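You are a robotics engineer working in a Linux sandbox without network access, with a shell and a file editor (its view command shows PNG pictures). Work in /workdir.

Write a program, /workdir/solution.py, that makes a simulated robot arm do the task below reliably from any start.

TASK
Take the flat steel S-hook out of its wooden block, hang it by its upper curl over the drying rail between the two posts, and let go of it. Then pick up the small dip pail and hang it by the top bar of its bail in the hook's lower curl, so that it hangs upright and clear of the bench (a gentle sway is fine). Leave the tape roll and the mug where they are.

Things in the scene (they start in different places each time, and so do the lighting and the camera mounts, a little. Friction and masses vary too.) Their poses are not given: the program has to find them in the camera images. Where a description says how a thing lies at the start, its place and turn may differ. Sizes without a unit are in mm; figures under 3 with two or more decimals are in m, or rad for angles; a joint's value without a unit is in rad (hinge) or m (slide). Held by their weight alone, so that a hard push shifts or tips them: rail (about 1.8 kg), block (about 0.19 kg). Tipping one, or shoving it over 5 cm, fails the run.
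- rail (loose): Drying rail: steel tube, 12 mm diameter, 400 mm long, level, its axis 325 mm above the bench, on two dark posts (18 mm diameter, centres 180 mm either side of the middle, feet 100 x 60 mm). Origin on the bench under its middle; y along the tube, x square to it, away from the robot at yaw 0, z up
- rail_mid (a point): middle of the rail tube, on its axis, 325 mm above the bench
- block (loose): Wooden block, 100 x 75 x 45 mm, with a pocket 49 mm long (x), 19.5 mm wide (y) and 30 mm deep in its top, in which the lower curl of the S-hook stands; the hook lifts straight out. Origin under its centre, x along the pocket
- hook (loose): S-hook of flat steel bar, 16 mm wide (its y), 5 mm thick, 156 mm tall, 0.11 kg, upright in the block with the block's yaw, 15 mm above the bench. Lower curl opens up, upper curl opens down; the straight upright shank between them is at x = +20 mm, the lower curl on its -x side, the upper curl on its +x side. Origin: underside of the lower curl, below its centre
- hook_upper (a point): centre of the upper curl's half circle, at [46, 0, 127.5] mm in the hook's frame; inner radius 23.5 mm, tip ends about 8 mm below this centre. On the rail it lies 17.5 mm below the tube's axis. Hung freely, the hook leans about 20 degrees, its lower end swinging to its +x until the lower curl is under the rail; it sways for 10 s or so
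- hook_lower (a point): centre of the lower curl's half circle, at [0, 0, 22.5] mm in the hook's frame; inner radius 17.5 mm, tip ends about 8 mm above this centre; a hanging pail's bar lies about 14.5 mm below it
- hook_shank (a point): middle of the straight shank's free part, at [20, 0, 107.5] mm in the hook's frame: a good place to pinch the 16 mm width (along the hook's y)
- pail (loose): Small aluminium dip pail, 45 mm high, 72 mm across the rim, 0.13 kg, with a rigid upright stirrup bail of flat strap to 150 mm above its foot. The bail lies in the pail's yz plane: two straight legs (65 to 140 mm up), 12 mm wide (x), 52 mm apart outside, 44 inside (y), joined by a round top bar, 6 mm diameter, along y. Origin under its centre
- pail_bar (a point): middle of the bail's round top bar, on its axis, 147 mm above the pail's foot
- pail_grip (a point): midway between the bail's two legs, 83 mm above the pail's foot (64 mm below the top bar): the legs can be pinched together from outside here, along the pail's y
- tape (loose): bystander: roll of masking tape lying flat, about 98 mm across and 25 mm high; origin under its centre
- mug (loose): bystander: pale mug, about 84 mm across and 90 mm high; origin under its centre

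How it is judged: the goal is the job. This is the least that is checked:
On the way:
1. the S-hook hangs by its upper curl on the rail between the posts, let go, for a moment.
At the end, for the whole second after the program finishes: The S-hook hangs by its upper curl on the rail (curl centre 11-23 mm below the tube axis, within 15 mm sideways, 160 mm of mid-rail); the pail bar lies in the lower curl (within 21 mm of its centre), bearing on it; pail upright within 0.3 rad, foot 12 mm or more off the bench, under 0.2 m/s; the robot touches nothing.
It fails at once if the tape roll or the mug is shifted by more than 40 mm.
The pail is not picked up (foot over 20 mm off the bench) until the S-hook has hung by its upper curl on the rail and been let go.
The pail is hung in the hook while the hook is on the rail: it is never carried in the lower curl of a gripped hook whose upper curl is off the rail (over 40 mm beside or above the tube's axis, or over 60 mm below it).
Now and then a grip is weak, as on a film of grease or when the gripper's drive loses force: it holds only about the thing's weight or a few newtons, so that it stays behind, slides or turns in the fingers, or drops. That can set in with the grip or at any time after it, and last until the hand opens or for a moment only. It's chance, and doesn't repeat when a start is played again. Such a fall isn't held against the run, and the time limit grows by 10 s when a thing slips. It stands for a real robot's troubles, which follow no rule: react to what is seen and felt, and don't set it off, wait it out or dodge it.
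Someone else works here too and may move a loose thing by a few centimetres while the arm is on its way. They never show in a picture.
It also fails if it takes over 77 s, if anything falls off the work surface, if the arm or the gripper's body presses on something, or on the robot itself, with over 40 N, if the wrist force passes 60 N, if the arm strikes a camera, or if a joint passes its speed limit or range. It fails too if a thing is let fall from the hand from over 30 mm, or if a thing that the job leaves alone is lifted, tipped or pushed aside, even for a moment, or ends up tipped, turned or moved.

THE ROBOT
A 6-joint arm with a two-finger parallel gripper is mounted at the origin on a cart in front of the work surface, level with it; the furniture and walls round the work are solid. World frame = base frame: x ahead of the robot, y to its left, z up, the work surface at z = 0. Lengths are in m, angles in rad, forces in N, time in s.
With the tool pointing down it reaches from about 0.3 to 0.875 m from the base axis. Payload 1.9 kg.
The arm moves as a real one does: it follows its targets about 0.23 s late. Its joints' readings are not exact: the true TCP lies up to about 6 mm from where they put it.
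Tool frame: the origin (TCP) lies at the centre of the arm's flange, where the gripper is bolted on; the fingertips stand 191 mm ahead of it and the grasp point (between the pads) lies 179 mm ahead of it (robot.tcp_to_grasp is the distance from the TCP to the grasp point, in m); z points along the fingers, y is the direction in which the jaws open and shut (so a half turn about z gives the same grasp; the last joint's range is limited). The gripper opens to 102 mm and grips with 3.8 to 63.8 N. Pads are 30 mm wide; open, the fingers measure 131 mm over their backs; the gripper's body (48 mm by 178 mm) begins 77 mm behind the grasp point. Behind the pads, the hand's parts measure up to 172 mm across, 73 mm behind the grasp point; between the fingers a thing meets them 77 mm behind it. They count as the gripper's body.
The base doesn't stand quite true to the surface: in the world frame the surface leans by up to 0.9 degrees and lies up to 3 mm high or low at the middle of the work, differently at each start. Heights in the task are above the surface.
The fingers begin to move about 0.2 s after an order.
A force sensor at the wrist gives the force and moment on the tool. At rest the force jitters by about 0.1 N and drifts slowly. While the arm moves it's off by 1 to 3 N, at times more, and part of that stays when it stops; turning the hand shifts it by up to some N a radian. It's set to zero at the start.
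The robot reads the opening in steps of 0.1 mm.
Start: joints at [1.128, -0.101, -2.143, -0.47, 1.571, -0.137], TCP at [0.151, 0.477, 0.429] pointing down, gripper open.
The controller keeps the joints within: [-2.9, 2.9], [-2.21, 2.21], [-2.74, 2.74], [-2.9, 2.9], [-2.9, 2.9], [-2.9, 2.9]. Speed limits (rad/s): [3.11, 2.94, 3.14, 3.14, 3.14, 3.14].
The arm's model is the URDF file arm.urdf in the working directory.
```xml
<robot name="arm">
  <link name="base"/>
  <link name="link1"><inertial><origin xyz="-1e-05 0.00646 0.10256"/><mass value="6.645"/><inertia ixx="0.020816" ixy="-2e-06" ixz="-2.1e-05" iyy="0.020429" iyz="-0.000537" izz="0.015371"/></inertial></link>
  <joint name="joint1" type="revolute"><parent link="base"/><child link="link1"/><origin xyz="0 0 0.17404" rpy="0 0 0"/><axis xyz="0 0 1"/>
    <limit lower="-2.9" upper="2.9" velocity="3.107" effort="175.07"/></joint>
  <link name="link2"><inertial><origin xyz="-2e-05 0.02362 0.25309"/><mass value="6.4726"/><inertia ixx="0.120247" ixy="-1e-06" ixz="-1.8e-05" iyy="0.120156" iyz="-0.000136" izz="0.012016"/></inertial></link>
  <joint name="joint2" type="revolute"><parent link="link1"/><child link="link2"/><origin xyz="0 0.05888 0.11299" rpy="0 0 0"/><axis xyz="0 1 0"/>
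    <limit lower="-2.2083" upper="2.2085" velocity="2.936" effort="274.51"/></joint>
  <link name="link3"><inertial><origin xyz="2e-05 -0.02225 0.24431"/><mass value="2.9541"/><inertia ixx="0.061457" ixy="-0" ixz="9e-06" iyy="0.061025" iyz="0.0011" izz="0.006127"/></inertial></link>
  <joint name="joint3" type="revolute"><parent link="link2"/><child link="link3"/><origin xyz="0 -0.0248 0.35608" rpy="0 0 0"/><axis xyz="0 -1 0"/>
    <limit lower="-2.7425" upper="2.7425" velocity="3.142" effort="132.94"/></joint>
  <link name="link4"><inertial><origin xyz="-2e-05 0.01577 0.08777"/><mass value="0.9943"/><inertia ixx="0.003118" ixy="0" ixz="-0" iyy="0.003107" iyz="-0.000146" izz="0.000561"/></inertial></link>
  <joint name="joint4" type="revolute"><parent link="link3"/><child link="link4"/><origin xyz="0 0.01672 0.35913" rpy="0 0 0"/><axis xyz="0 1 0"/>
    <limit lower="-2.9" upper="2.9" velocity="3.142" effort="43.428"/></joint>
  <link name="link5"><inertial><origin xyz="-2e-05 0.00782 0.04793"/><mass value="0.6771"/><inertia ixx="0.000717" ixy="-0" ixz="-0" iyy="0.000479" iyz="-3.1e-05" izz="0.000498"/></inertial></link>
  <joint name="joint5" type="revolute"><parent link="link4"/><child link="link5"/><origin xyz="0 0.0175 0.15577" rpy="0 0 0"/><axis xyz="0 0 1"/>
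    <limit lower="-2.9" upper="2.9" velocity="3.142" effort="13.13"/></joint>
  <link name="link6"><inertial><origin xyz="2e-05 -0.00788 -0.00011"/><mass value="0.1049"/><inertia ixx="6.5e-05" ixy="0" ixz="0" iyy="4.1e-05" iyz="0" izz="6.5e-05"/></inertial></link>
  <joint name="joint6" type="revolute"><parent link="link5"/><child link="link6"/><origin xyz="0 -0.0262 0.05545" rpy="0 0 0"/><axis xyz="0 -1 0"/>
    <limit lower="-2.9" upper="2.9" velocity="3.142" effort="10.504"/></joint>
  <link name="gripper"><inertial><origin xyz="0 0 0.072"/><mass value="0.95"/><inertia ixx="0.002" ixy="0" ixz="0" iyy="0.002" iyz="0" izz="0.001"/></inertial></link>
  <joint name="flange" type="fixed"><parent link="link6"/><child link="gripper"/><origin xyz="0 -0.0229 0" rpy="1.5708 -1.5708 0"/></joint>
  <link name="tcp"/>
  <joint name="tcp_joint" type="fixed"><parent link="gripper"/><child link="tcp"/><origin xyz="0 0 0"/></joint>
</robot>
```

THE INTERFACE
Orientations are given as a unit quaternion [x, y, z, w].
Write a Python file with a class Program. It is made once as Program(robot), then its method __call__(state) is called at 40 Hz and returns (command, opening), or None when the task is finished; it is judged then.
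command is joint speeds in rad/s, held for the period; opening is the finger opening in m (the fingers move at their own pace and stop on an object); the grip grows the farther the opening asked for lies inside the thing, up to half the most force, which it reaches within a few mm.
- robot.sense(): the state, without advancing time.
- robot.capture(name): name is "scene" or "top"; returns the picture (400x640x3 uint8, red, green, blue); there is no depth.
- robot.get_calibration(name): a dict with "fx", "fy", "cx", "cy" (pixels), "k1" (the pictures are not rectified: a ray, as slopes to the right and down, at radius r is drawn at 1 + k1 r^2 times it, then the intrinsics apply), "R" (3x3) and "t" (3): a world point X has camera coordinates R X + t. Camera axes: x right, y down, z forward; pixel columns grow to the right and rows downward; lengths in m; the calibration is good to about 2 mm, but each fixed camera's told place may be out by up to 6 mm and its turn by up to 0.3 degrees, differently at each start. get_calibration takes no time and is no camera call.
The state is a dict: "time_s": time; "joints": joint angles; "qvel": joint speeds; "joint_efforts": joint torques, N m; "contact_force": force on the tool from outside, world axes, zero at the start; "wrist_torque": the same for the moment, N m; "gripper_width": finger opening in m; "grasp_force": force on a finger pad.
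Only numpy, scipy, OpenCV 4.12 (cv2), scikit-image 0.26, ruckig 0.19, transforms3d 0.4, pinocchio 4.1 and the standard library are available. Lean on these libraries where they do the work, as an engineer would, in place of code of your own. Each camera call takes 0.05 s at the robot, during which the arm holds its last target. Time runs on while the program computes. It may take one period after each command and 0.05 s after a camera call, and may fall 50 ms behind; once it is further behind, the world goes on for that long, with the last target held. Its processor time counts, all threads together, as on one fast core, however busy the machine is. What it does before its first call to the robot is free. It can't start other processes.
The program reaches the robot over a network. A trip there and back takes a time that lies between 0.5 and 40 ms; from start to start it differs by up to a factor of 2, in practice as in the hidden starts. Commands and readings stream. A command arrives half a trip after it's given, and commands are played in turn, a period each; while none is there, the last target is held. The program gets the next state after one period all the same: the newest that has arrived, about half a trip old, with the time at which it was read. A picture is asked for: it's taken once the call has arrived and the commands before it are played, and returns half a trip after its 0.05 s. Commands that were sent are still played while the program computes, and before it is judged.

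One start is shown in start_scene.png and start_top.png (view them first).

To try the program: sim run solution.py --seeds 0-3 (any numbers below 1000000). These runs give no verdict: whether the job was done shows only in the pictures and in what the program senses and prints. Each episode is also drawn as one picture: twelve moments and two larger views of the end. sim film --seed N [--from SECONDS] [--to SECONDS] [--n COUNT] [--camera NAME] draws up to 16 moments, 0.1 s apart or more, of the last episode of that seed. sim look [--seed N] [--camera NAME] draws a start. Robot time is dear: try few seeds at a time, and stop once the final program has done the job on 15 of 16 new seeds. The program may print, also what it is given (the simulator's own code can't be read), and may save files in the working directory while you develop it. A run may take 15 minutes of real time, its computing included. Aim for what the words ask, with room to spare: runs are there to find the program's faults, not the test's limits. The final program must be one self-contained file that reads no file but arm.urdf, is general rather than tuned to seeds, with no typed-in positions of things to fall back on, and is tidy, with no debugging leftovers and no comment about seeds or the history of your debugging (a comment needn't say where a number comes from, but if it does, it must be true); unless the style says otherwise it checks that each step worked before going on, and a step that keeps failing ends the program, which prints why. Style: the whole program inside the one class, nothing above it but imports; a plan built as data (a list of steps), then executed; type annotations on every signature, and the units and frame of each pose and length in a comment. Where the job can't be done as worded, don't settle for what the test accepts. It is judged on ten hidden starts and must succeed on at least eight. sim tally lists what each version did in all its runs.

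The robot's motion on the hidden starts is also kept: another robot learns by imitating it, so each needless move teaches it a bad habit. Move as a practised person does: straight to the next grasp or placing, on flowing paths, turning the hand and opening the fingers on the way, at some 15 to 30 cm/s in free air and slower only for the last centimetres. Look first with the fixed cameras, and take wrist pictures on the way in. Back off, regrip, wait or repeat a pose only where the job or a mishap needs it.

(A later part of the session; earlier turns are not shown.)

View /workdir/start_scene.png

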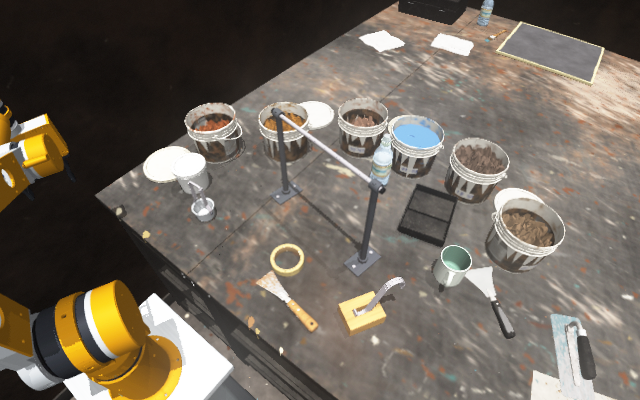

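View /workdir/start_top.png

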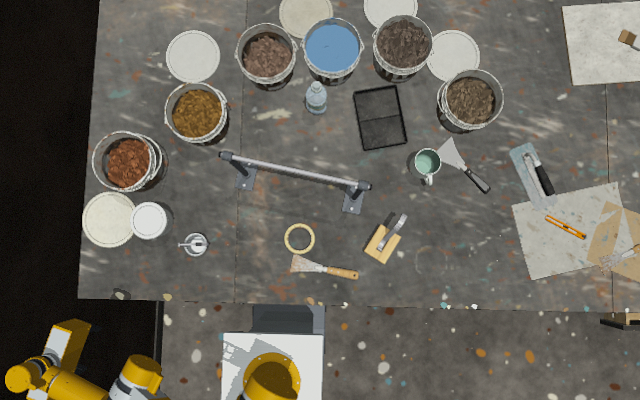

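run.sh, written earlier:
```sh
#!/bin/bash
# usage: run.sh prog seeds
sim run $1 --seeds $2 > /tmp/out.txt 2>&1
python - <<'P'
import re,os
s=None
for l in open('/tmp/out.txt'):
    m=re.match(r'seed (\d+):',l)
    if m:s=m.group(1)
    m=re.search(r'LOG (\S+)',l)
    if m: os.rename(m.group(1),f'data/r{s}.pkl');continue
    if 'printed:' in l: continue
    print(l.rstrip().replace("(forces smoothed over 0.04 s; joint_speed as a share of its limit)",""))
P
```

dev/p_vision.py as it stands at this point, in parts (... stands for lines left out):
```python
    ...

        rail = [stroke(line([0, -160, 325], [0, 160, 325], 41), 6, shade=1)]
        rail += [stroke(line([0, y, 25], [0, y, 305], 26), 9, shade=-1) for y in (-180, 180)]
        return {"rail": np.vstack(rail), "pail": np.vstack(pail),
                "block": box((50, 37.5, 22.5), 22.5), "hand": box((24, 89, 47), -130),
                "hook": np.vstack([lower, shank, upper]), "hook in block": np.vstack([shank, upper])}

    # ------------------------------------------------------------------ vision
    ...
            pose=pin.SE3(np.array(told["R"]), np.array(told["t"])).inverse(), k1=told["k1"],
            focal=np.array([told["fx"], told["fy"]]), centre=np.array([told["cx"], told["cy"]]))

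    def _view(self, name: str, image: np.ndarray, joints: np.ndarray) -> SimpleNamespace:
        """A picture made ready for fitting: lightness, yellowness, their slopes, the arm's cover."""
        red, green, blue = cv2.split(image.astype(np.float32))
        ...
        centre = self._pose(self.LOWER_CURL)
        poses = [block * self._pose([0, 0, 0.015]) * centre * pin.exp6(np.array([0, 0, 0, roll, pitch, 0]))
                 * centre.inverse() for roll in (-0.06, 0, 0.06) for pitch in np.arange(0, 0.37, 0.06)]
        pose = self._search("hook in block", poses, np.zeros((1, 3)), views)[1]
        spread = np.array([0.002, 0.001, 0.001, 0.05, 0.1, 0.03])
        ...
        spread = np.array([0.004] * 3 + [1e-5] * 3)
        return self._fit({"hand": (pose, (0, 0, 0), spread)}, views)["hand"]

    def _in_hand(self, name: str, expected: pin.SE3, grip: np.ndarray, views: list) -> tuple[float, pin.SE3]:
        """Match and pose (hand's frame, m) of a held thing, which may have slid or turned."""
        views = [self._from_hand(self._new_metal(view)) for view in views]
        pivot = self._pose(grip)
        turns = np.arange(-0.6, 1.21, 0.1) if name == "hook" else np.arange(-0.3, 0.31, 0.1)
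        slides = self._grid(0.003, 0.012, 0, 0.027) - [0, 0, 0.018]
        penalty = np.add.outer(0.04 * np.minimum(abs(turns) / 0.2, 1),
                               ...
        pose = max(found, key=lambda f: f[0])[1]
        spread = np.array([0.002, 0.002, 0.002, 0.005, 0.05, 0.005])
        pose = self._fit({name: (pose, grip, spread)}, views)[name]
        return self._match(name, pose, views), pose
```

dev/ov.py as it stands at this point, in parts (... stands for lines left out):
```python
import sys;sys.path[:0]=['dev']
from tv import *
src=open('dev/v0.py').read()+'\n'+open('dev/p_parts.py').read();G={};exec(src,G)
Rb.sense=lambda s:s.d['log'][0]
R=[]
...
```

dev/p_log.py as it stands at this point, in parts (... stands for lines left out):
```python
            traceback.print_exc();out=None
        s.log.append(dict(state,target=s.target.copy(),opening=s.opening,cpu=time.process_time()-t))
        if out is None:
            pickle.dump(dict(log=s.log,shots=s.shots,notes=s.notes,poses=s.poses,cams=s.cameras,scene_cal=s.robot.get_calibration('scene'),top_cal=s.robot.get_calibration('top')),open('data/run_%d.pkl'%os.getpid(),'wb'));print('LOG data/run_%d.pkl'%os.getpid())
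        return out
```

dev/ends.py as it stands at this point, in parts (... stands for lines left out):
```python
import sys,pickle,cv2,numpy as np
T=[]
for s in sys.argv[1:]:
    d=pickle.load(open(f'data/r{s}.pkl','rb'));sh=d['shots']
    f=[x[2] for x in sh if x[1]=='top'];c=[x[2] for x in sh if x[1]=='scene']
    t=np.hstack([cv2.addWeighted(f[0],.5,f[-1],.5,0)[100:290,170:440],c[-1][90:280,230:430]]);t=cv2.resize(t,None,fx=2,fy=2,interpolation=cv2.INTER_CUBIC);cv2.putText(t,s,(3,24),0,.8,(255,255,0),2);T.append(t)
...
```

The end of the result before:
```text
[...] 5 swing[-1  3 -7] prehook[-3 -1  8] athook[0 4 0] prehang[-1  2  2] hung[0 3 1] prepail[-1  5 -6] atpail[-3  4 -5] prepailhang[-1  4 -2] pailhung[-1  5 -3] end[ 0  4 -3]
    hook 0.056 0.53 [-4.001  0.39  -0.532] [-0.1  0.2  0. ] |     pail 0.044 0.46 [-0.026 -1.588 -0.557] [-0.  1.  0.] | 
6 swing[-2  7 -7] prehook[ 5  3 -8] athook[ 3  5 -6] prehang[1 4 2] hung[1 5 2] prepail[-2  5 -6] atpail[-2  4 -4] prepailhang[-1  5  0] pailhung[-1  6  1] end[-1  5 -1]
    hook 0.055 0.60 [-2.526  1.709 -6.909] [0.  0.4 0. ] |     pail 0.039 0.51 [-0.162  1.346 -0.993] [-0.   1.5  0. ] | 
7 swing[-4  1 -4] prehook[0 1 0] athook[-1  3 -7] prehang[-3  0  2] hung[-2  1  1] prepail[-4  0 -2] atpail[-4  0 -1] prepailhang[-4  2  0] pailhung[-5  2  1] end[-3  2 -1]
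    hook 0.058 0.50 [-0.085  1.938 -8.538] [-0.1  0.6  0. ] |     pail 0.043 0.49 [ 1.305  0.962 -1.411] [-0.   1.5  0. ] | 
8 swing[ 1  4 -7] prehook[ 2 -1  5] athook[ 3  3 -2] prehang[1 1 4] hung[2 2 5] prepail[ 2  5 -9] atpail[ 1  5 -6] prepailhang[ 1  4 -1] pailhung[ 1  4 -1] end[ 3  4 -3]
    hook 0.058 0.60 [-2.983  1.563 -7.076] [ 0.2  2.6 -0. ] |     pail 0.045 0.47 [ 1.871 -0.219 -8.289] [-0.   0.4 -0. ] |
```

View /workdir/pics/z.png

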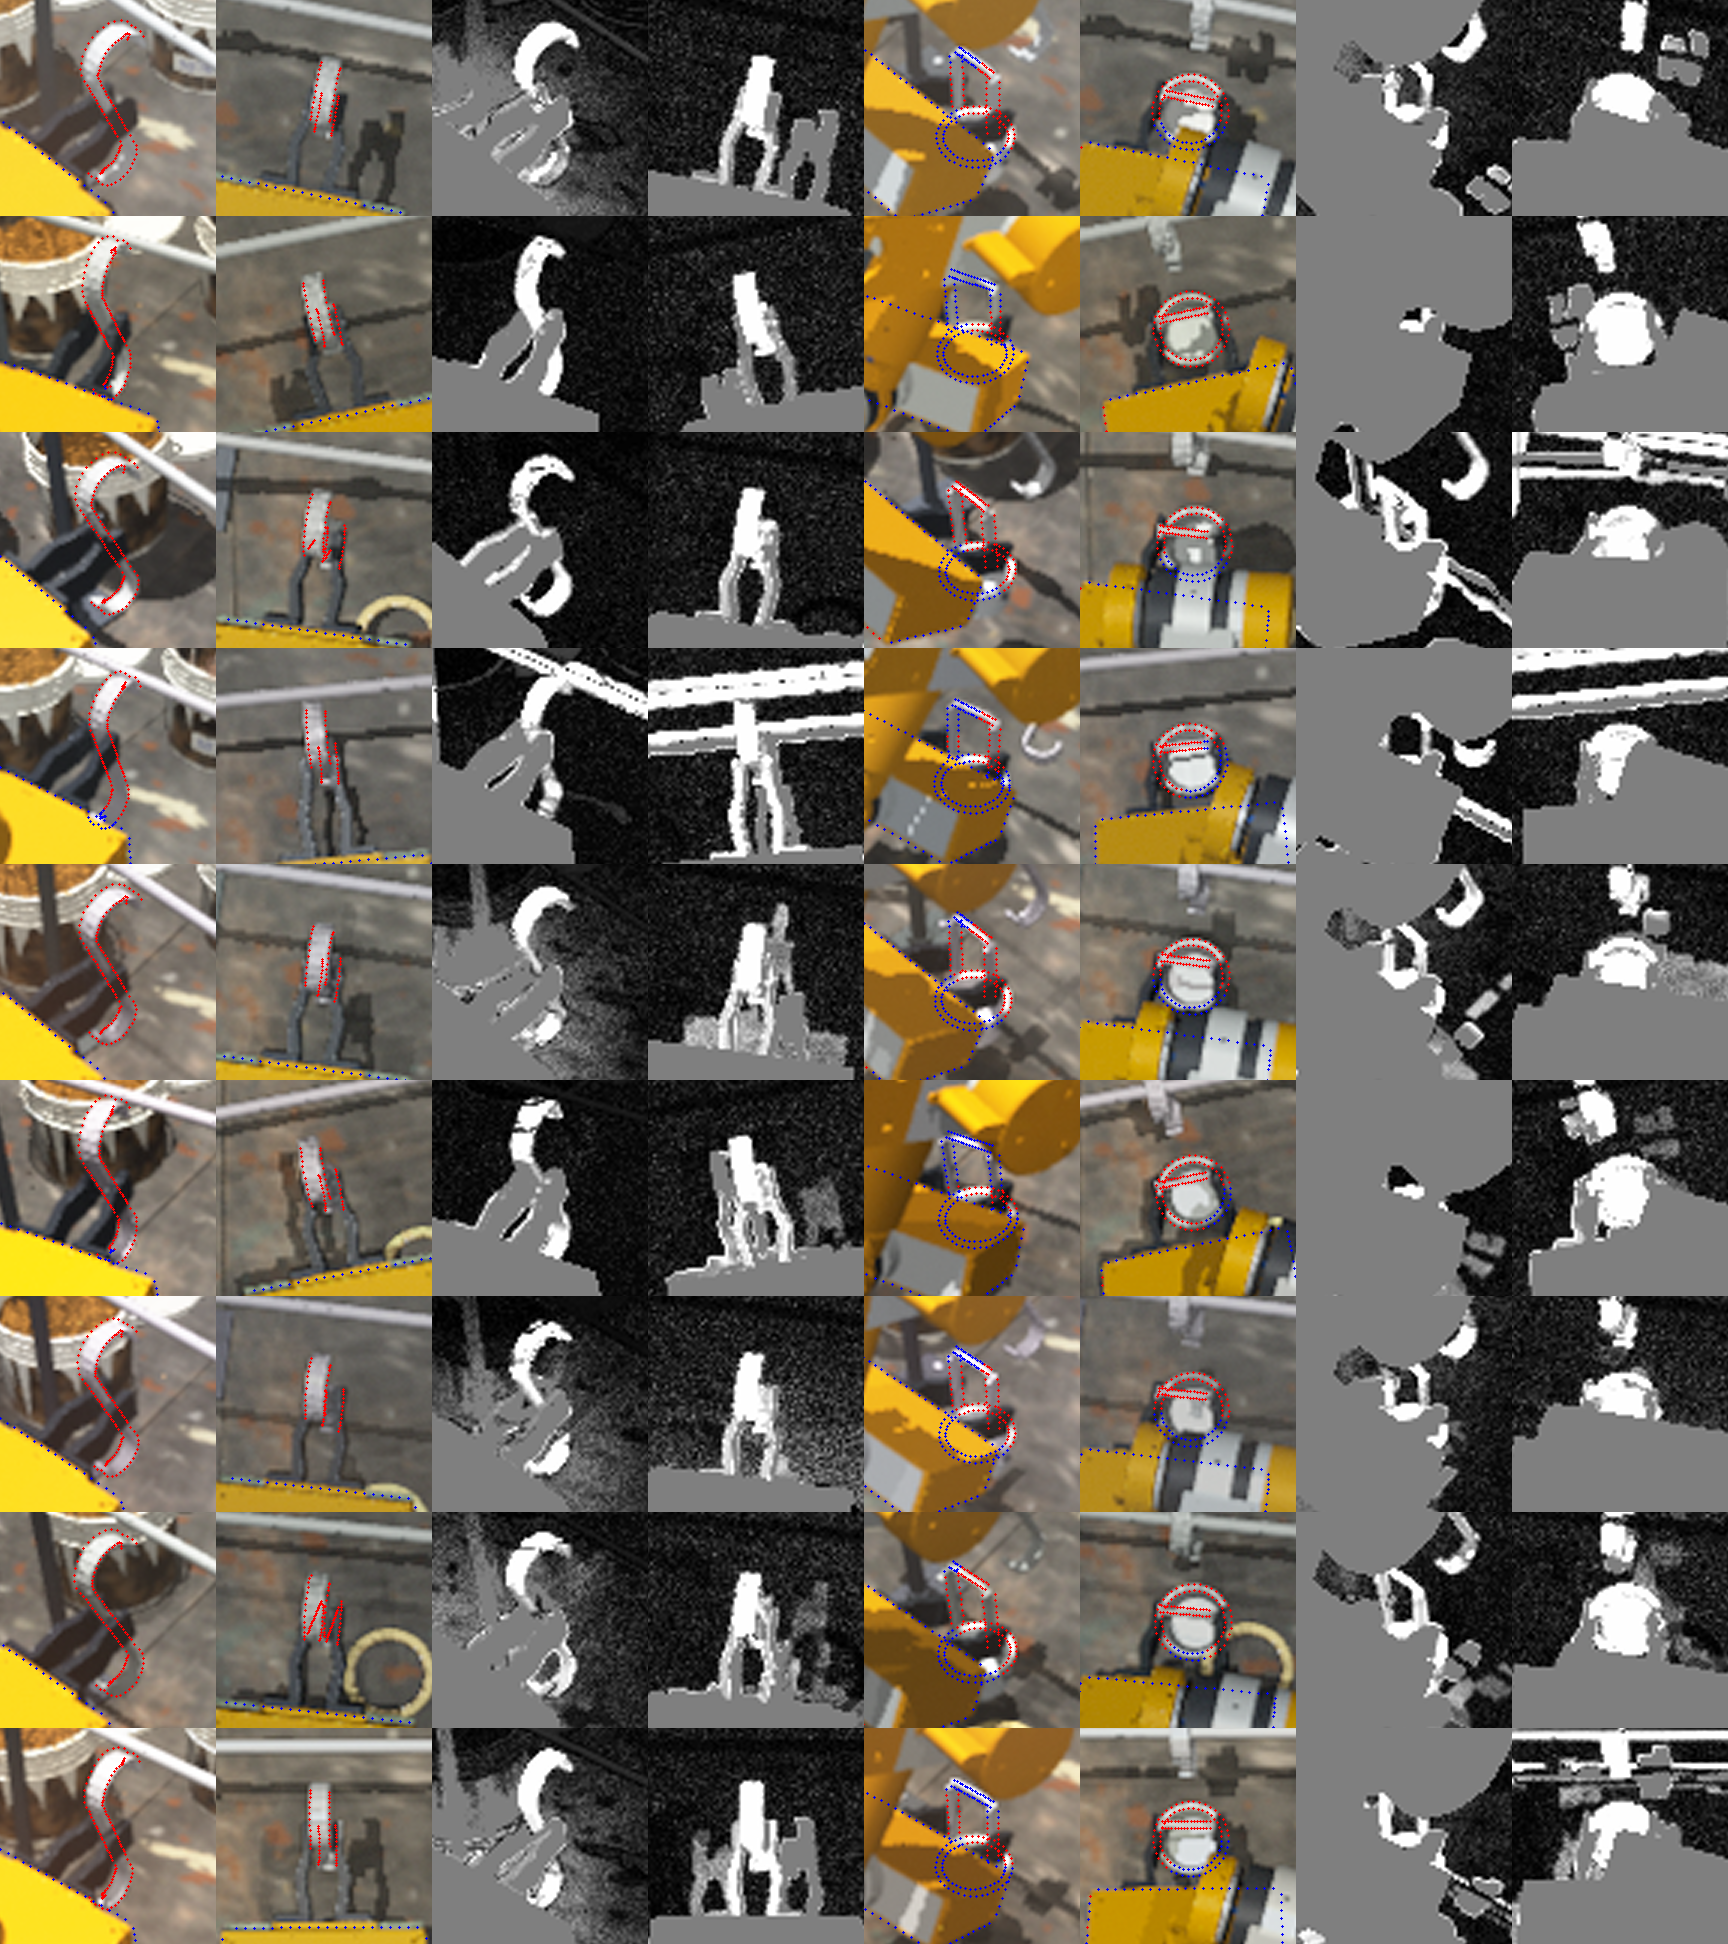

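```bash
cd /workdir; cat > dev/p_head.py <<'E'
from collections import deque
from collections.abc import Callable, Iterator
from types import SimpleNamespace
from typing import Any

import cv2
import numpy as np
import pinocchio as pin
from scipy.interpolate import BPoly


class Program:
    """Hangs the S-hook on the rail, then the pail in the hook.

    Lengths are in m and angles in rad unless marked otherwise. Poses are pin.SE3. The world frame
    is the robot's base frame; a thing's frame is the one in the task's description; the hand's
    frame is the tool frame moved to the grasp point. A hand's tilt is the angle of its fingers
    from straight down. Steps are generators that yield once per control period.
    """

E
cat > dev/p_top.py <<'E'
    class Setback(Exception):
        """A step did not work; the message says why."""

    DT = 0.025                                       # s, control period
    TRIES = 4                                        # failures of one step that end the program
    PICTURE_AGE = 0.05                               # s, age of a picture when the call returns
    FREE_SPEED, NEAR_SPEED = 0.28, 0.13              # m/s, in free air and close to a thing
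    FINE_SPEED, TOUCH_SPEED = 0.07, 0.022            # m/s, last centimetres and feeling for contact
    TURN_SPEED, SWING_SPEED = 0.9, 1.4               # rad/s, of the hand and of any joint
    FIRM_GRIP = 15.0                                 # N on a pad; less counts as a weak grip

    TUBE = np.array([0.0, 0.0, 0.325])               # m, rail's frame: middle of the tube
    LOWER_CURL = np.array([0.0, 0.0, 0.0225])        # m, hook's frame: centre of the lower curl
    UPPER_CURL = np.array([0.046, 0.0, 0.1275])      # m, hook's frame: centre of the upper curl
    HANGING_PITCH = -0.41                            # rad about the hook's y, hanging freely
    POCKET_PITCH = 0.35                              # rad about the hook's y, resting in the pocket

    # Standard deviations of three shifts (m) and three turns (rad), each in its own frame.
    CAMERA_SPREAD = np.array([0.0035] * 3 + [0.003] * 3)
    STANDING_SPREAD = np.array([0.01, 0.01, 0.002, 0.007, 0.007, 0.2])

    # grip: where the pads go, and catch: the point that hangs (m, thing's frame); width: across the
    # grip, gape: the opening to approach with, slack: the opening to let go with (m); lift: straight
    # up at first (m); descent: slope of the approach (rad); pitch: how it hangs (rad); rest: the
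    # catch's height over the centre of what it hangs on (m).
    HOOK = SimpleNamespace(name="hook", grip=np.array([0.021, 0.0, 0.080]), catch=UPPER_CURL,
                           width=0.016, gape=0.07, slack=0.05, lift=0.055, descent=0.6,
                           pitch=HANGING_PITCH, rest=-0.0175)
    PAIL = SimpleNamespace(name="pail", grip=np.array([0.0, 0.0, 0.089]), catch=np.array([0.0, 0.0, 0.147]),
                           width=0.052, gape=0.1, slack=0.085, lift=0.025, descent=1.1,
                           pitch=0.0, rest=-0.0145)

    def __init__(self, robot: Any) -> None:
        cv2.setNumThreads(1)
        self.robot = robot
        self.model = pin.buildModelFromUrdf("arm.urdf")
        self.data = self.model.createData()
        self.shapes = self._make_shapes()
        self.cameras = {name: self._camera(name) for name in ("scene", "top")}
        self.first_views: dict[str, SimpleNamespace] = {}
        self.poses: dict[str, pin.SE3] = {}          # world poses of the things, as last seen
        self.hand_error = pin.SE3.Identity()         # the seen hand in the frame the joints give it
        self.held = pin.SE3.Identity()               # the gripped thing in that same frame
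        self.hook_place = 0.0                        # m along the rail's y

        self.state = robot.sense()
        self.target = np.array(self.state["joints"])             # rad, as commanded so far
        self.path: deque[np.ndarray] = deque()                   # rad, one entry per period to come
        self.window = np.hanning(20)[1:-1] / np.hanning(20).sum()
        self.recent = deque([self.target] * len(self.window), len(self.window))
        self.moments: deque[np.ndarray] = deque(maxlen=20)       # N m, world, latest wrist moments
        self.opening = float(self.state["gripper_width"])        # m
        self.weak_time = 0.0                                     # s that the grip has felt weak

        # Each step: its name, its action, and the step to go back to if the hand is then empty.
        self.plan = [
            ("find the things", self._find_things, 0),
            ("take the hook", lambda: self._take(self.HOOK), 1),
            ("hang the hook", lambda: self._hang(self.HOOK), 1),
            ("take the pail", lambda: self._take(self.PAIL), 3),
            ("hang the pail", lambda: self._hang(self.PAIL), 3),
            ("check the pail hangs", self._check_result, 3),
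        ]
        self.retrying = False
        self.run = self._execute()

    def __call__(self, state: dict) -> tuple[np.ndarray, float] | None:
        """Advance the plan, and follow its path through a smoothing window."""
        self.state = state
        self.moments.append(np.array(state["wrist_torque"]))
        self.weak_time = self.weak_time + self.DT if state["grasp_force"] < self.FIRM_GRIP else 0.0
        if next(self.run, True):
            return None
        self.recent.append(self.path.popleft() if self.path else self.recent[-1])
        speeds = np.clip((self.window @ np.array(self.recent) - self.target) / self.DT, -2.5, 2.5)
        self.target = self.target + speeds * self.DT
        return speeds, self.opening

    # ------------------------------------------------------------------ the plan's steps

    def _execute(self) -> Iterator[None]:
        """Run the plan; a step that fails is tried again, from an earlier step if need be."""
        index, failures = 0, [0] * len(self.plan)
        while index < len(self.plan):
            name, action, earlier = self.plan[index]
            try:
                yield from action()
                index, self.retrying = index + 1, False
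            except self.Setback as setback:
                self._brake()
                failures[index] += 1
                print(f"{self.state['time_s']:.1f} s: could not {name}: {setback}")
                if failures[index] >= self.TRIES:
                    print(f"Giving up: '{name}' failed {self.TRIES} times.")
                    return
                index, self.retrying = index if self._holding() else earlier, True
        print("The hook hangs on the rail and the pail hangs in the hook.")

    def _find_things(self) -> Iterator[None]:
        """Locate everything before moving, while the arm hides nothing."""
        views = self._look()
        self.poses = self._survey(views)
        for name, pose in self.poses.items():
            if self._match(name, pose, views) < 0.28:
                raise self.Setback(f"the {name} is not to be seen")
        self.poses["hook"] = self._hook_in_block(self.poses["block"], views)
        yield

    def _take(self, thing: SimpleNamespace) -> Iterator[None]:
        """Go to the thing, look again on the way in, grip it and start to lift it."""
        if self.retrying:
            yield from self._find_again(thing)

        def way_in(grasp: pin.SE3, distance: float) -> pin.SE3:
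            back = self._pose([0, 0, 0], self._yaw(grasp), thing.descent).act(np.array([-distance, 0, 0]))
            return self._pose(back) * grasp

        def last_legs(grasp: pin.SE3) -> None:
            self._route(way_in(grasp, 0.025), self.NEAR_SPEED)
            self._route(grasp, self.FINE_SPEED)

        def come_again(grasp: pin.SE3) -> None:
            self._route(way_in(grasp, 0.06), self.NEAR_SPEED)
            last_legs(grasp)

        grasp, here = self._grasp(thing), self._path_end()
        if self.target[4] > 0:
            self._swing(way_in(grasp, 0.08))
        else:
            self._route(way_in(grasp, 0.07), self.FREE_SPEED, here.act(np.array([0, 0, -0.03])),
                        way_in(grasp, 0.14).translation)
        last_legs(grasp)
        while len(self.path) > 55:
            yield
        self.opening = thing.gape
        grasp = yield from self._home_in(grasp, (0.085, 0.012), lambda: self._watch_grasp(thing), come_again)
        yield from self._until(lambda: self._distance(grasp) < 0.003, 1.5, "the hand did not arrive")

        self.opening = max(thing.width - 0.016, 0.0)
        yield from self._until(lambda: self.state["grasp_force"] > self.FIRM_GRIP, 0.9, "no firm grip")
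        if abs(self.state["gripper_width"] - thing.width) > 0.004:
            self.opening = thing.gape
            raise self.Setback(f"the fingers closed to {self.state['gripper_width'] * 1000:.0f} mm")
        self.held = grasp.actInv(self.poses[thing.name])
        self._route(self._pose([0, 0, thing.lift]) * grasp, self.NEAR_SPEED)

    def _hang(self, thing: SimpleNamespace) -> Iterator[None]:
        """Carry the thing over its support, lower it until its weight is taken, and let go."""
        def offset(seated: pin.SE3, ahead: float, above: float) -> pin.SE3:
            return self._pose(self.poses["rail"].rotation @ [ahead, 0, above]) * seated

        def last_legs(seated: pin.SE3) -> None:
            over = 0.016 - thing.rest
            self._route(offset(seated, -0.03, over), self.NEAR_SPEED)
            self._route(offset(seated, 0, 0.007), self.FINE_SPEED, offset(seated, -0.002, over).translation)
            self._route(offset(seated, 0, -0.012), self.TOUCH_SPEED)

        def come_again(seated: pin.SE3) -> None:
            self._route(offset(seated, -0.06, 0.016 - thing.rest), self.NEAR_SPEED)
            last_legs(seated)

        seated, start = self._seated(thing), self._path_end()
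        entry = offset(seated, -0.085, 0.016 - thing.rest)
        if self.retrying:
            self._route(entry, self.NEAR_SPEED, np.r_[start.translation[:2], entry.translation[2]])
        else:
            rise = 0.55 * (entry.translation[2] - start.translation[2]) if thing is self.HOOK else 0.04
            self._route(entry, self.FREE_SPEED, start.translation + [0, 0, rise],
                        offset(entry, -0.06 if thing is self.HOOK else -0.04, 0).translation)
        last_legs(seated)

        def carry(seated: pin.SE3) -> Iterator[None]:
            if self.retrying:
                yield from self._until(lambda: self._distance(entry) < 0.02, 3.0, "the hand is stuck")
            seated = yield from self._home_in(seated, (0.15, 0.095), lambda: self._watch_hang(thing), come_again)
            yield from self._feel_down(seated)

        for _ in carry(seated):
            if not self._holding():
                raise self.Setback(f"the {thing.name} slipped out of the fingers")
            yield
        self.opening = thing.slack
        yield from self._until(lambda: self.state["gripper_width"] > thing.width + 0.002, 1.0,
                               "the fingers did not open")
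        away = 0.035 if thing is self.HOOK else 0.11
        self._route(self._path_end() * self._pose([0, 0, -away]), 0.2)

    def _check_result(self) -> Iterator[None]:
        """With the hand clear, see that the pail hangs in the hook."""
        yield from self._finish()
        views = [self._new_metal(view) for view in self._look()]
        catch = self._pose(self.PAIL.catch)
        poses = [self._support(self.PAIL) * self._pose([0, 0, self.PAIL.rest], yaw, pitch) * catch.inverse()
                 for pitch in np.arange(-0.15, 0.16, 0.05) for yaw in (-0.15, 0, 0.15)]
        shifts = self._grid(0.003, 0.009, 0.012, 0)
        hanging = self._search("pail", poses, shifts, views)
        fallen = self._search("pail", poses, shifts - [0, 0, poses[0].translation[2]], views)
        self._note("final", hanging[0], fallen[0], self.poses["rail"].actInv(hanging[1]).translation)
        if hanging[0] < max(fallen[0], 0.15):
            raise self.Setback("the pail is not to be seen in the hook")

    def _find_again(self, thing: SimpleNamespace) -> Iterator[None]:
        """After a mishap: open the hand, draw it clear and look for the thing anew."""
        self.opening = thing.gape
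        yield from self._until(lambda: self.state["gripper_width"] > thing.gape - 0.01, 1.5,
                               "the fingers did not open")
        here = self._path_end()
        back = min(0.08, np.hypot(*here.translation[:2]) - 0.42)
        clear = self._pose([0, 0, max(0.0, 0.17 - here.translation[2])]) * here * self._pose([0, 0, -back])
        self._route(clear, 0.2)
        yield from self._finish()
        views = self._look()
        if thing is self.HOOK:
            self._follow("block", views)
            self.poses["hook"] = self._hook_in_block(self.poses["block"], views)
            if self._match("hook in block", self.poses["hook"], views) < 0.33:
                raise self.Setback("the hook is not in its block")
        else:
            turns = np.arange(-1.5, 1.6, 0.2)
            self.poses["pail"] = max((self._search("pail", self._turned(pose, turns), self._grid(0.002, 0.004, 0.004, 0), views)
                                      for pose in self._spot("pail", views[1])), key=lambda found: found[0])[1]
            self._follow("pail", views)

    # ------------------------------------------------------------------ goals, and looking on the way

    def _grasp(self, thing: SimpleNamespace) -> pin.SE3:
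        """World pose to send the hand to for gripping the thing where it was last seen."""
        pose = self.poses[thing.name]
        point, yaw = pose.act(thing.grip), self._yaw(pose)
        reach = np.hypot(*point[:2])
        if thing is self.HOOK:                       # flatter when far, which spares the elbow
            tilt = np.interp(reach, [0.6, 0.72], [0.92, 1.05])
        else:                                        # steeper when near, which keeps the wrist off the base
            tilt = np.interp(reach, [0.4, 0.45, 0.48], [0.84, 1.13, 1.22])
        return self._pose(point, yaw, np.pi - tilt) * self.hand_error.inverse()

    def _support(self, thing: SimpleNamespace) -> pin.SE3:
        """World pose, turned as the rail is, of the centre of what the thing is to hang on."""
        below = 0.0 if thing is self.HOOK else np.linalg.norm(self.UPPER_CURL - self.LOWER_CURL) - self.HOOK.rest
        return self.poses["rail"] * self._pose(self.TUBE + [0, self.hook_place, -below])

    def _seated(self, thing: SimpleNamespace) -> pin.SE3:
        """World pose to send the hand to so that the held thing is just as it will hang."""
        hanging = self._support(thing) * self._pose([0, 0, thing.rest], 0, thing.pitch) * self._pose(-thing.catch)
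        return hanging * self.held.inverse()

    def _watch_grasp(self, thing: SimpleNamespace) -> Iterator[None]:
        """Look at the thing and at the hand; returns the grasp."""
        views = self._look()
        if thing is self.HOOK:
            in_block = self.poses["block"].actInv(self.poses["hook"])
            self._follow("block", views)
            self.poses["hook"] = self.poses["block"] * in_block
        else:
            self._follow("pail", views)
            yield
            self._follow("rail", views)
            yield
            self._follow_hanging_hook(views)
        yield
        self.hand_error = self._hand_error(views)
        return self._grasp(thing)

    def _watch_hang(self, thing: SimpleNamespace) -> Iterator[None]:
        """Look at the support and at the thing in the hand; returns the seated pose."""
        views = self._look()
        self._follow("rail", views)
        yield
        if thing is self.PAIL:
            self._follow_hanging_hook(views)
            yield
        error = self._hand_error(views)
        expected = error * self.hand_error.inverse() * self.held
        yield
        match, held = self._in_hand(thing, expected, views)
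        self.held, self.hand_error = held if match > 0.25 else expected, error
        yield
        return self._seated(thing)

    def _home_in(self, goal: pin.SE3, gates: tuple, watch: Callable, come_again: Callable) -> Iterator[None]:
        """Follow the path, looking as the hand comes within each gate (m) of the goal (world).

        A small change of the goal is blended into the path. After a large one close to the goal
        the hand lines up afresh. Returns the final goal.
        """
        gates = list(gates)
        for _ in range(len(gates) + self.TRIES):
            yield from self._until(lambda: self._distance(goal) < gates[0], 8.0, "the hand did not arrive")
            old, goal = goal, (yield from watch())
            change = np.linalg.norm(goal.translation - old.translation)
            if change > 0.016 and gates[0] < 0.1:
                self._brake()
                come_again(goal)
                yield from self._until(lambda: self._distance(goal) > gates[-1], 0.6)
                gates = [min(gates[-1], 0.065)]
            else:
                if change > 0.003 or gates[0] > 0.02:
                    self._amend(old, goal)
                else:
                    goal = old
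                gates.pop(0)
            if not gates:
                return goal
        raise self.Setback("the goal keeps moving")

    def _feel_down(self, seated: pin.SE3) -> Iterator[None]:
        """Follow the path until the weight comes off the wrist, which must be near the seated pose."""
        across, idle = self.poses["rail"].rotation[:, 1], 0.0
        while idle < 0.5:
            moments = np.array(self.moments) @ across
            if moments[:10].mean() - moments[-2:].mean() > 0.14:         # N m; about 0.8 N at the pads
                self._brake()
                miss = self._hand(self.state["joints"]).translation - seated.translation
                self._note("touch", miss)
                if np.linalg.norm(miss) > 0.011:
                    raise self.Setback(f"it touched {np.linalg.norm(miss) * 1000:.0f} mm short of its seat")
                return
            idle += 0.0 if self.path else self.DT
            yield
        raise self.Setback("nothing took its weight")

    def _note(self, *a): pass

    # ------------------------------------------------------------------ motion

    def _hand(self, joints: np.ndarray) -> pin.SE3:
        """World pose of the hand at these joint angles (rad)."""
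        pin.framesForwardKinematics(self.model, self.data, joints)
        return self.data.oMf[self.model.getFrameId("tcp")] * self._pose([0, 0, self.robot.tcp_to_grasp])

    def _solve(self, hand: pin.SE3, joints: np.ndarray) -> np.ndarray:
        """Joint angles (rad), near the given ones, that put the hand at this world pose."""
        goal, frame = hand * self._pose([0, 0, -self.robot.tcp_to_grasp]), self.model.getFrameId("tcp")
        for _ in range(80):
            pin.framesForwardKinematics(self.model, self.data, joints)
            error = pin.log6(self.data.oMf[frame].actInv(goal)).vector
            if error @ error < 1e-9 and all(abs(joints) < self.model.upperPositionLimit - 0.05):
                return joints
            jacobian = pin.computeFrameJacobian(self.model, self.data, joints, frame)
            step = jacobian.T @ np.linalg.solve(jacobian @ jacobian.T + 1e-6 * np.eye(6), error)
            joints = joints + step * 0.2 / max(0.2, abs(step).max())
        raise self.Setback("the place is out of reach")

    def _path_end(self) -> pin.SE3:
        """World pose of the hand at the end of what is planned so far."""
        return self._hand((self.path or self.recent)[-1])

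    def _distance(self, goal: pin.SE3) -> float:
        """How far (m) the hand now is from a world pose."""
        return float(np.linalg.norm(self._hand(self.state["joints"]).translation - goal.translation))

    def _holding(self) -> bool:
        """Whether the fingers were told to close and something keeps them apart."""
        return self.opening < 0.04 and self.state["gripper_width"] > self.opening + 0.01

    @staticmethod
    def _bezier(*points: np.ndarray) -> np.ndarray:
        """Sixty points along the Bezier curve with these control points."""
        return BPoly(np.array(points)[:, None], [0, 1])(np.linspace(0, 1, 60))

    def _pace(self, curve: np.ndarray, durations: np.ndarray) -> np.ndarray:
        """The curve sampled once per period, given how long (s) each of its pieces takes."""
        times = np.r_[0, np.cumsum(durations + 1e-9)]
        ticks = np.linspace(0, times[-1], round(times[-1] / self.DT + 0.5) + 1)[1:]
        return np.column_stack([np.interp(ticks, times, axis) for axis in curve.T])

    def _route(self, goal: pin.SE3, speed: float, *bends: np.ndarray) -> None:
        """Extend the path to a world pose at this speed (m/s), curving towards the bends (m, world)."""
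        start, joints = self._path_end(), (self.path or self.recent)[-1]
        curve = self._bezier(start.translation, *bends, goal.translation)
        turn = pin.log3(start.rotation.T @ goal.rotation)
        durations = np.linalg.norm(np.diff(curve, axis=0), axis=1) / speed + 1e-9
        durations *= max(1.0, np.linalg.norm(turn) / self.TURN_SPEED / durations.sum())
        places = self._pace(curve, durations)
        for i, place in enumerate(places, 1):
            joints = self._solve(pin.SE3(start.rotation @ pin.exp3(turn * i / len(places)), place), joints)
            self.path.append(joints)

    def _swing(self, goal: pin.SE3) -> None:
        """Extend the path to a world pose in joint space, turning the wrist over on the way.

        Both things must be held with the fingers near level. With the wrist as it starts, that
        would fold the forearm down against the base; turned over, it stays above the hand.
        """
        heading = np.arctan2(goal.translation[1], goal.translation[0])
        end = self._solve(goal, np.array([heading, 0.5, -1.6, 1.7, -1.57, 0.0]))
        bend = (self.target + end) / 2
        bend[1:4] = [-0.4, -2.15, 1.3]               # rad; drawn in, so as to pass short of the rail
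        curve = self._bezier(self.target, bend, end)
        tips = np.array([self._hand(joints).translation for joints in curve])
        durations = np.maximum(np.linalg.norm(np.diff(tips, axis=0), axis=1) / self.FREE_SPEED,
                               abs(np.diff(curve, axis=0)).max(1) / self.SWING_SPEED)
        self.path.extend(self._pace(curve, durations))

    def _amend(self, old: pin.SE3, new: pin.SE3) -> None:
        """Blend the change of a goal (world poses) into the rest of the path."""
        shift, turn = new.translation - old.translation, pin.log3(new.rotation @ old.rotation.T)
        count = 1 + int(max(np.linalg.norm(shift) / 0.08, np.linalg.norm(turn) / 0.6) / self.DT)
        while len(self.path) < count:
            self.path.append((self.path or self.recent)[-1])
        for i, joints in enumerate(list(self.path)):
            hand, share = self._hand(joints), min(1.0, (i + 1) / count)
            self.path[i] = self._solve(pin.SE3(pin.exp3(turn * share) @ hand.rotation,
                                               hand.translation + shift * share), joints)

    def _brake(self) -> None:
        """Drop the path and hold the present target."""
        self.path.clear()
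        self.recent.extend([self.target] * len(self.window))

    def _until(self, done: Callable[[], bool], limit: float, complaint: str = "") -> Iterator[None]:
        """Let the path run until done; past the limit (s), fail with the complaint if there is one."""
        deadline = self.state["time_s"] + limit
        while not done() and self.state["time_s"] < deadline:
            yield
        if complaint and not done():
            raise self.Setback(complaint)

    def _finish(self) -> Iterator[None]:
        """Let the path run out and the hand all but stop."""
        end = self._path_end()
        yield from self._until(lambda: not self.path and self._distance(end) < 0.004, 6.0, "the hand is stuck")

E
python - <<'E'
s=open('dev/p_vision.py').read()
s=s.replace('''        return {"rail": np.vstack(rail), "pail": np.vstack(pail),
                "block": box((50, 37.5, 22.5), 22.5), "hand": box((24, 89, 47), -130),
                "hook": np.vstack([lower, shank, upper]), "hook in block": np.vstack([shank, upper])}''','''
        hand = box((24, 89, 47), -130)               # the gripper's body; its back is not yellow
        return {"rail": np.vstack(rail), "pail": np.vstack(pail), "hand": hand[hand[:, 2] > -0.176],
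                "block": box((50, 37.5, 22.5), 22.5),
                "hook": np.vstack([lower, shank, upper]), "hook in block": np.vstack([shank, upper])}''')
s=s.replace('''    def _view(self''','''    def _look(self) -> list[SimpleNamespace]:
        """A view from each camera, each with the joints as they were when it was taken."""
        views = []
        for name in self.cameras:
            image, state = self.robot.capture(name), self.robot.sense()
            views.append(self._view(name, image, state["joints"] - self.PICTURE_AGE * state["qvel"]))
        return views

'''+open('dev/p_parts.py').read()+'''    def _view(self''')
s=s.replace('def _in_hand(self, name: str, expected: pin.SE3, grip: np.ndarray, views','def _in_hand(self, thing: SimpleNamespace, expected: pin.SE3, views')
s=s.replace("        pivot = self._pose(grip)\n","        name, grip = thing.name, expected.actInv(self.hand_error.translation)\n        pivot = self._pose(grip)\n")
s=s.replace("        return self._match(name, pose, views), pose\n","        self._note('inhand', self._match(name, pose, views), pose.actInv(self.hand_error.translation), pin.rpy.matrixToRpy(expected.actInv(pose).rotation)[1])\n        return self._match(name, pose, views), pose\n")
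s+='''
    def _follow(self, name: str, views: list) -> None:
        """Update the world pose of a standing thing, which may have been moved a few centimetres."""
        pose = self.poses[name]
        turn = {"rail": 0.025, "block": 0.1, "pail": 0.2}[name]         # rad
        stayed = self._search(name, [pose], self._grid(0.001, 0.002, 0.002, 0), views)[0]
        best, found = self._search(name, self._turned(pose, turn * np.arange(-3, 4)),
                                   self._grid(0.004, 0.048, 0.048, 0), views)
        if best > stayed + 0.02:
            found = self._search(name, self._turned(found, turn * np.arange(-3, 4) / 2),
                                 self._grid(0.002, 0.004, 0.004, 0), views)[1]
            spread = np.array([0.003, 0.003, 1e-5, 1e-5, 1e-5, turn])
            self.poses[name] = self._fit({name: (found, (0, 0, 0), spread)}, views)[name]
        self._note(name, stayed, best, self._match(name, self.poses[name], views), pose.actInv(self.poses[name]).translation, self._yaw(pose.actInv(self.poses[name])))
        if self._match(name, self.poses[name], views) < 0.2:
            raise self.Setback(f"the {name} is not to be seen")

    def _follow_hanging_hook(self, views: list) -> None:
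        """Update where along the rail the hook hangs; it may be swaying."""
        views = [self._new_metal(view) for view in views]
        rail, curl = self.poses["rail"], self._pose(self.UPPER_CURL)
        poses = [self._support(self.HOOK) * self._pose([0, 0, self.HOOK.rest], 0, self.HANGING_PITCH + sway)
                 * curl.inverse() for sway in np.arange(-0.24, 0.25, 0.06)]
        pose = self._search("hook", poses, self._grid(0.002, 0, 0.05, 0) @ rail.rotation.T, views)[1]
        spread = np.array([0.002, 0.003, 0.001, 0.01, 0.05, 0.03])
        pose = self._fit({"hook": (pose, self.UPPER_CURL, spread)}, views)["hook"]
        self._note("hung", self._match("hook", pose, views), rail.actInv(pose.act(self.LOWER_CURL)))
        if self._match("hook", pose, views) < 0.25:
            raise self.Setback("the hook is not to be seen on the rail")
        self.hook_place = float(rail.actInv(pose.act(self.LOWER_CURL))[1])
'''
open('dev/p_vision.py','w').write(s)
E
cat > dev/p_log.py <<'E'

import pickle,os,time,traceback
_Base=Program
class _R:
    def __init__(s,r,P): s.r=r;s.P=P;s.tcp_to_grasp=r.tcp_to_grasp
    def capture(s,n):
        im=s.r.capture(n);s.P.shots.append(('%.1f'%s.P.state['time_s'],n,im,s.r.sense(),s.P.state));return im
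    def sense(s): return s.r.sense()
    def get_calibration(s,n): return s.r.get_calibration(n)
class Program(_Base):
    def __init__(s,robot):
        s.log=[];s.notes=[];s.shots=[]
        super().__init__(_R(robot,s))
    def _note(s,*a):
        s.notes.append('%.2f '%s.state['time_s']+' '.join(x if isinstance(x,str) else '%.2f'%x if np.ndim(x)==0 else str(np.round(np.array(x)*1e3).astype(int)) for x in a))
    def _hand_error(s,v):
        e=super()._hand_error(v);s._note('hand',v[0].hand.rotation@e.translation,'at',v[1].hand.translation);return e
    def __call__(s,state):
        t=time.process_time()
        try: out=super().__call__(state)
        except Exception:
            print(traceback.format_exc());out=None
        s.log.append(dict(state,target=s.target.copy(),opening=s.opening,cpu=time.process_time()-t))
        if out is None:
            pickle.dump(dict(log=s.log,shots=s.shots,notes=s.notes,poses=s.poses,cams=s.cameras,scene_cal=s.robot.get_calibration('scene'),top_cal=s.robot.get_calibration('top')),open('data/run_%d.pkl'%os.getpid(),'wb'));print('LOG data/run_%d.pkl'%os.getpid())
        return out
E
cat > dev/notes.py <<'E'
import sys,pickle
for s in sys.argv[1:]:
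    d=pickle.load(open(f'data/r{s}.pkl','rb'));print('---',s);l=None
    for n in d['notes']:
        t=float(n.split()[0])
        print(('\n' if l is not None and t-l>.2 else ' | ')+(n if l is None or t-l>.2 else n.split(' ',1)[1]),end='');l=t
    print('\ncpu',[(round(l['time_s'],1),int(l['cpu']*1e3)) for l in d['log'] if l['cpu']>.04])
E
mkdir -p data/old; mv data/r?.pkl data/old; cat dev/p_head.py dev/p_top.py dev/p_vision.py > dev/v1.py; cat dev/v1.py dev/p_log.py > dev/v1l.py; dev/run.sh dev/v1l.py 2-3; python dev/notes.py 2 3; python dev/plot.py data/r3.pkl
```

View /workdir/pics/plot.png

```text
seed 2: ran (19.37 s, 0.79 s of it while the program computed)
  peaks : {'wrist_N': 14.71, 'joint_speed': 0.44}; upsets: ['rail was moved 19 mm at 14.4 s']
    The hook hangs on the rail and the pail hangs in the hook.
seed 3: ran (20.87 s, 0.65 s of it while the program computed)
  peaks : {'wrist_N': 15.39, 'joint_speed': 0.44}; upsets: ['rail was moved 25 mm at 8.4 s']
    The hook hangs on the rail and the pail hangs in the hook.
seed 2 drawn, picture: /workdir/pics/film_37_2.png
seed 3 drawn, picture: /workdir/pics/film_37_3.png
2 run
--- 2
 | 4.20 block 0.40 0.39 0.51 [0 0 0] -0.00 | hand [ 4  8 -4] at [ 497 -258  130]
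4.99 block 0.17 0.16 0.41 [0 0 0] -0.00 | hand [ 4  6 -5] at [ 531 -296   92]
7.37 rail 0.70 0.70 0.64 [0 0 0] -0.00 | hand [ 4  2 -3] at [529 -98 269] | inhand 0.67 [21  4 80] -0.01
7.93 rail 0.67 0.67 0.61 [0 0 0] -0.00 | hand [1 4 0] at [561 -18 292] | inhand 0.62 [24 -2 84] 0.01
9.61 touch [0 0 0]
11.61 pail 0.45 0.45 0.49 [0 0 0] -0.00 | rail 0.67 0.67 0.62 [0 0 0] -0.00 | hung 0.68 [  1   4 193] | hand [ 2  7 -3] at [438 201 153]
12.35 pail 0.41 0.41 0.47 [0 0 0] -0.00 | rail 0.67 0.67 0.62 [0 0 0] -0.00 | hung 0.67 [  2   4 193] | hand [ 2  7 -3] at [456 215 100]
14.34 rail 0.44 0.55 0.52 [5 5 0] 0.00 | hung 0.68 [ -1  -1 192] | hand [ 1  9 -3] at [531  38 157] | inhand 0.60 [ 5 -4 88] 0.01
14.85 rail 0.47 0.61 0.61 [ 2 13  0] -0.00 | hung 0.66 [  6 -14 193] | hand [ 3  8 -6] at [577  -4 156] | inhand 0.59 [ 1  1 90] -0.00
16.47 touch [ 1  0 -2]
17.89 final 0.59 0.40 [  2 -10  31]
cpu [(0.0, 426), (4.2, 101), (5.0, 92), (7.4, 89), (7.6, 65), (7.9, 74), (8.1, 53), (11.6, 92), (11.8, 46), (12.3, 83), (12.5, 50), (14.3, 89), (14.5, 49), (14.6, 50), (14.8, 88), (15.0, 45), (15.1, 49), (17.9, 130)]
--- 3
 | 4.57 block 0.29 0.30 0.40 [0 0 0] 0.00 | hand [ 4  2 -3] at [ 452 -376  135]
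5.38 block 0.14 0.14 0.35 [0 0 0] 0.00 | hand [ 3  2 -5] at [ 492 -405   92]
8.18 rail 0.58 0.58 0.52 [0 0 0] 0.00 | hand [3 1 0] at [ 583 -103  283] | inhand 0.60 [23  1 81] 0.01
8.62 rail -0.09 0.58 0.55 [-11  22   0] -0.00 | hand [1 2 0] at [625 -58 291] | inhand 0.53 [24 -1 84] 0.01
9.47 rail 0.58 0.58 0.56 [0 0 0] 0.00 | hand [1 2 1] at [643 -34 294] | inhand 0.44 [21  1 84] 0.00
10.82 touch [0 0 5]
12.92 pail 0.23 0.22 0.36 [0 0 0] 0.00 | rail 0.61 0.61 0.56 [0 0 0] 0.00 | hung 0.48 [  4   3 193] | hand [ 0  1 -1] at [457 207 151]
13.63 pail 0.29 0.28 0.39 [0 0 0] 0.00 | rail 0.61 0.61 0.56 [0 0 0] 0.00 | hung 0.47 [  5   3 193] | hand [-1  2 -1] at [477 227  95]
15.78 rail 0.56 0.56 0.55 [0 0 0] 0.00 | hung 0.47 [  3   3 193] | hand [ 0  4 -4] at [576  18 155] | inhand 0.46 [-1 -2 92] -0.02 | rail 0.53 0.53 0.54 [0 0 0] 0.00 | hung 0.46 [  1   3 193] | hand [ 2  4 -4] at [617 -23 155] | inhand 0.42 [ 1  2 89] -0.02
17.96 touch [ 1  0 -3]
19.38 final 0.34 0.32 [ 7  3 32]
cpu [(0.0, 457), (4.6, 94), (4.7, 44), (5.4, 96), (8.2, 79), (8.3, 60), (8.6, 88), (8.8, 54), (9.5, 84), (9.6, 52), (12.9, 65), (13.1, 40), (13.6, 79), (13.8, 46), (15.8, 91), (15.9, 48), (16.0, 46), (16.2, 81), (16.3, 51), (16.4, 55), (19.4, 134)]
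```

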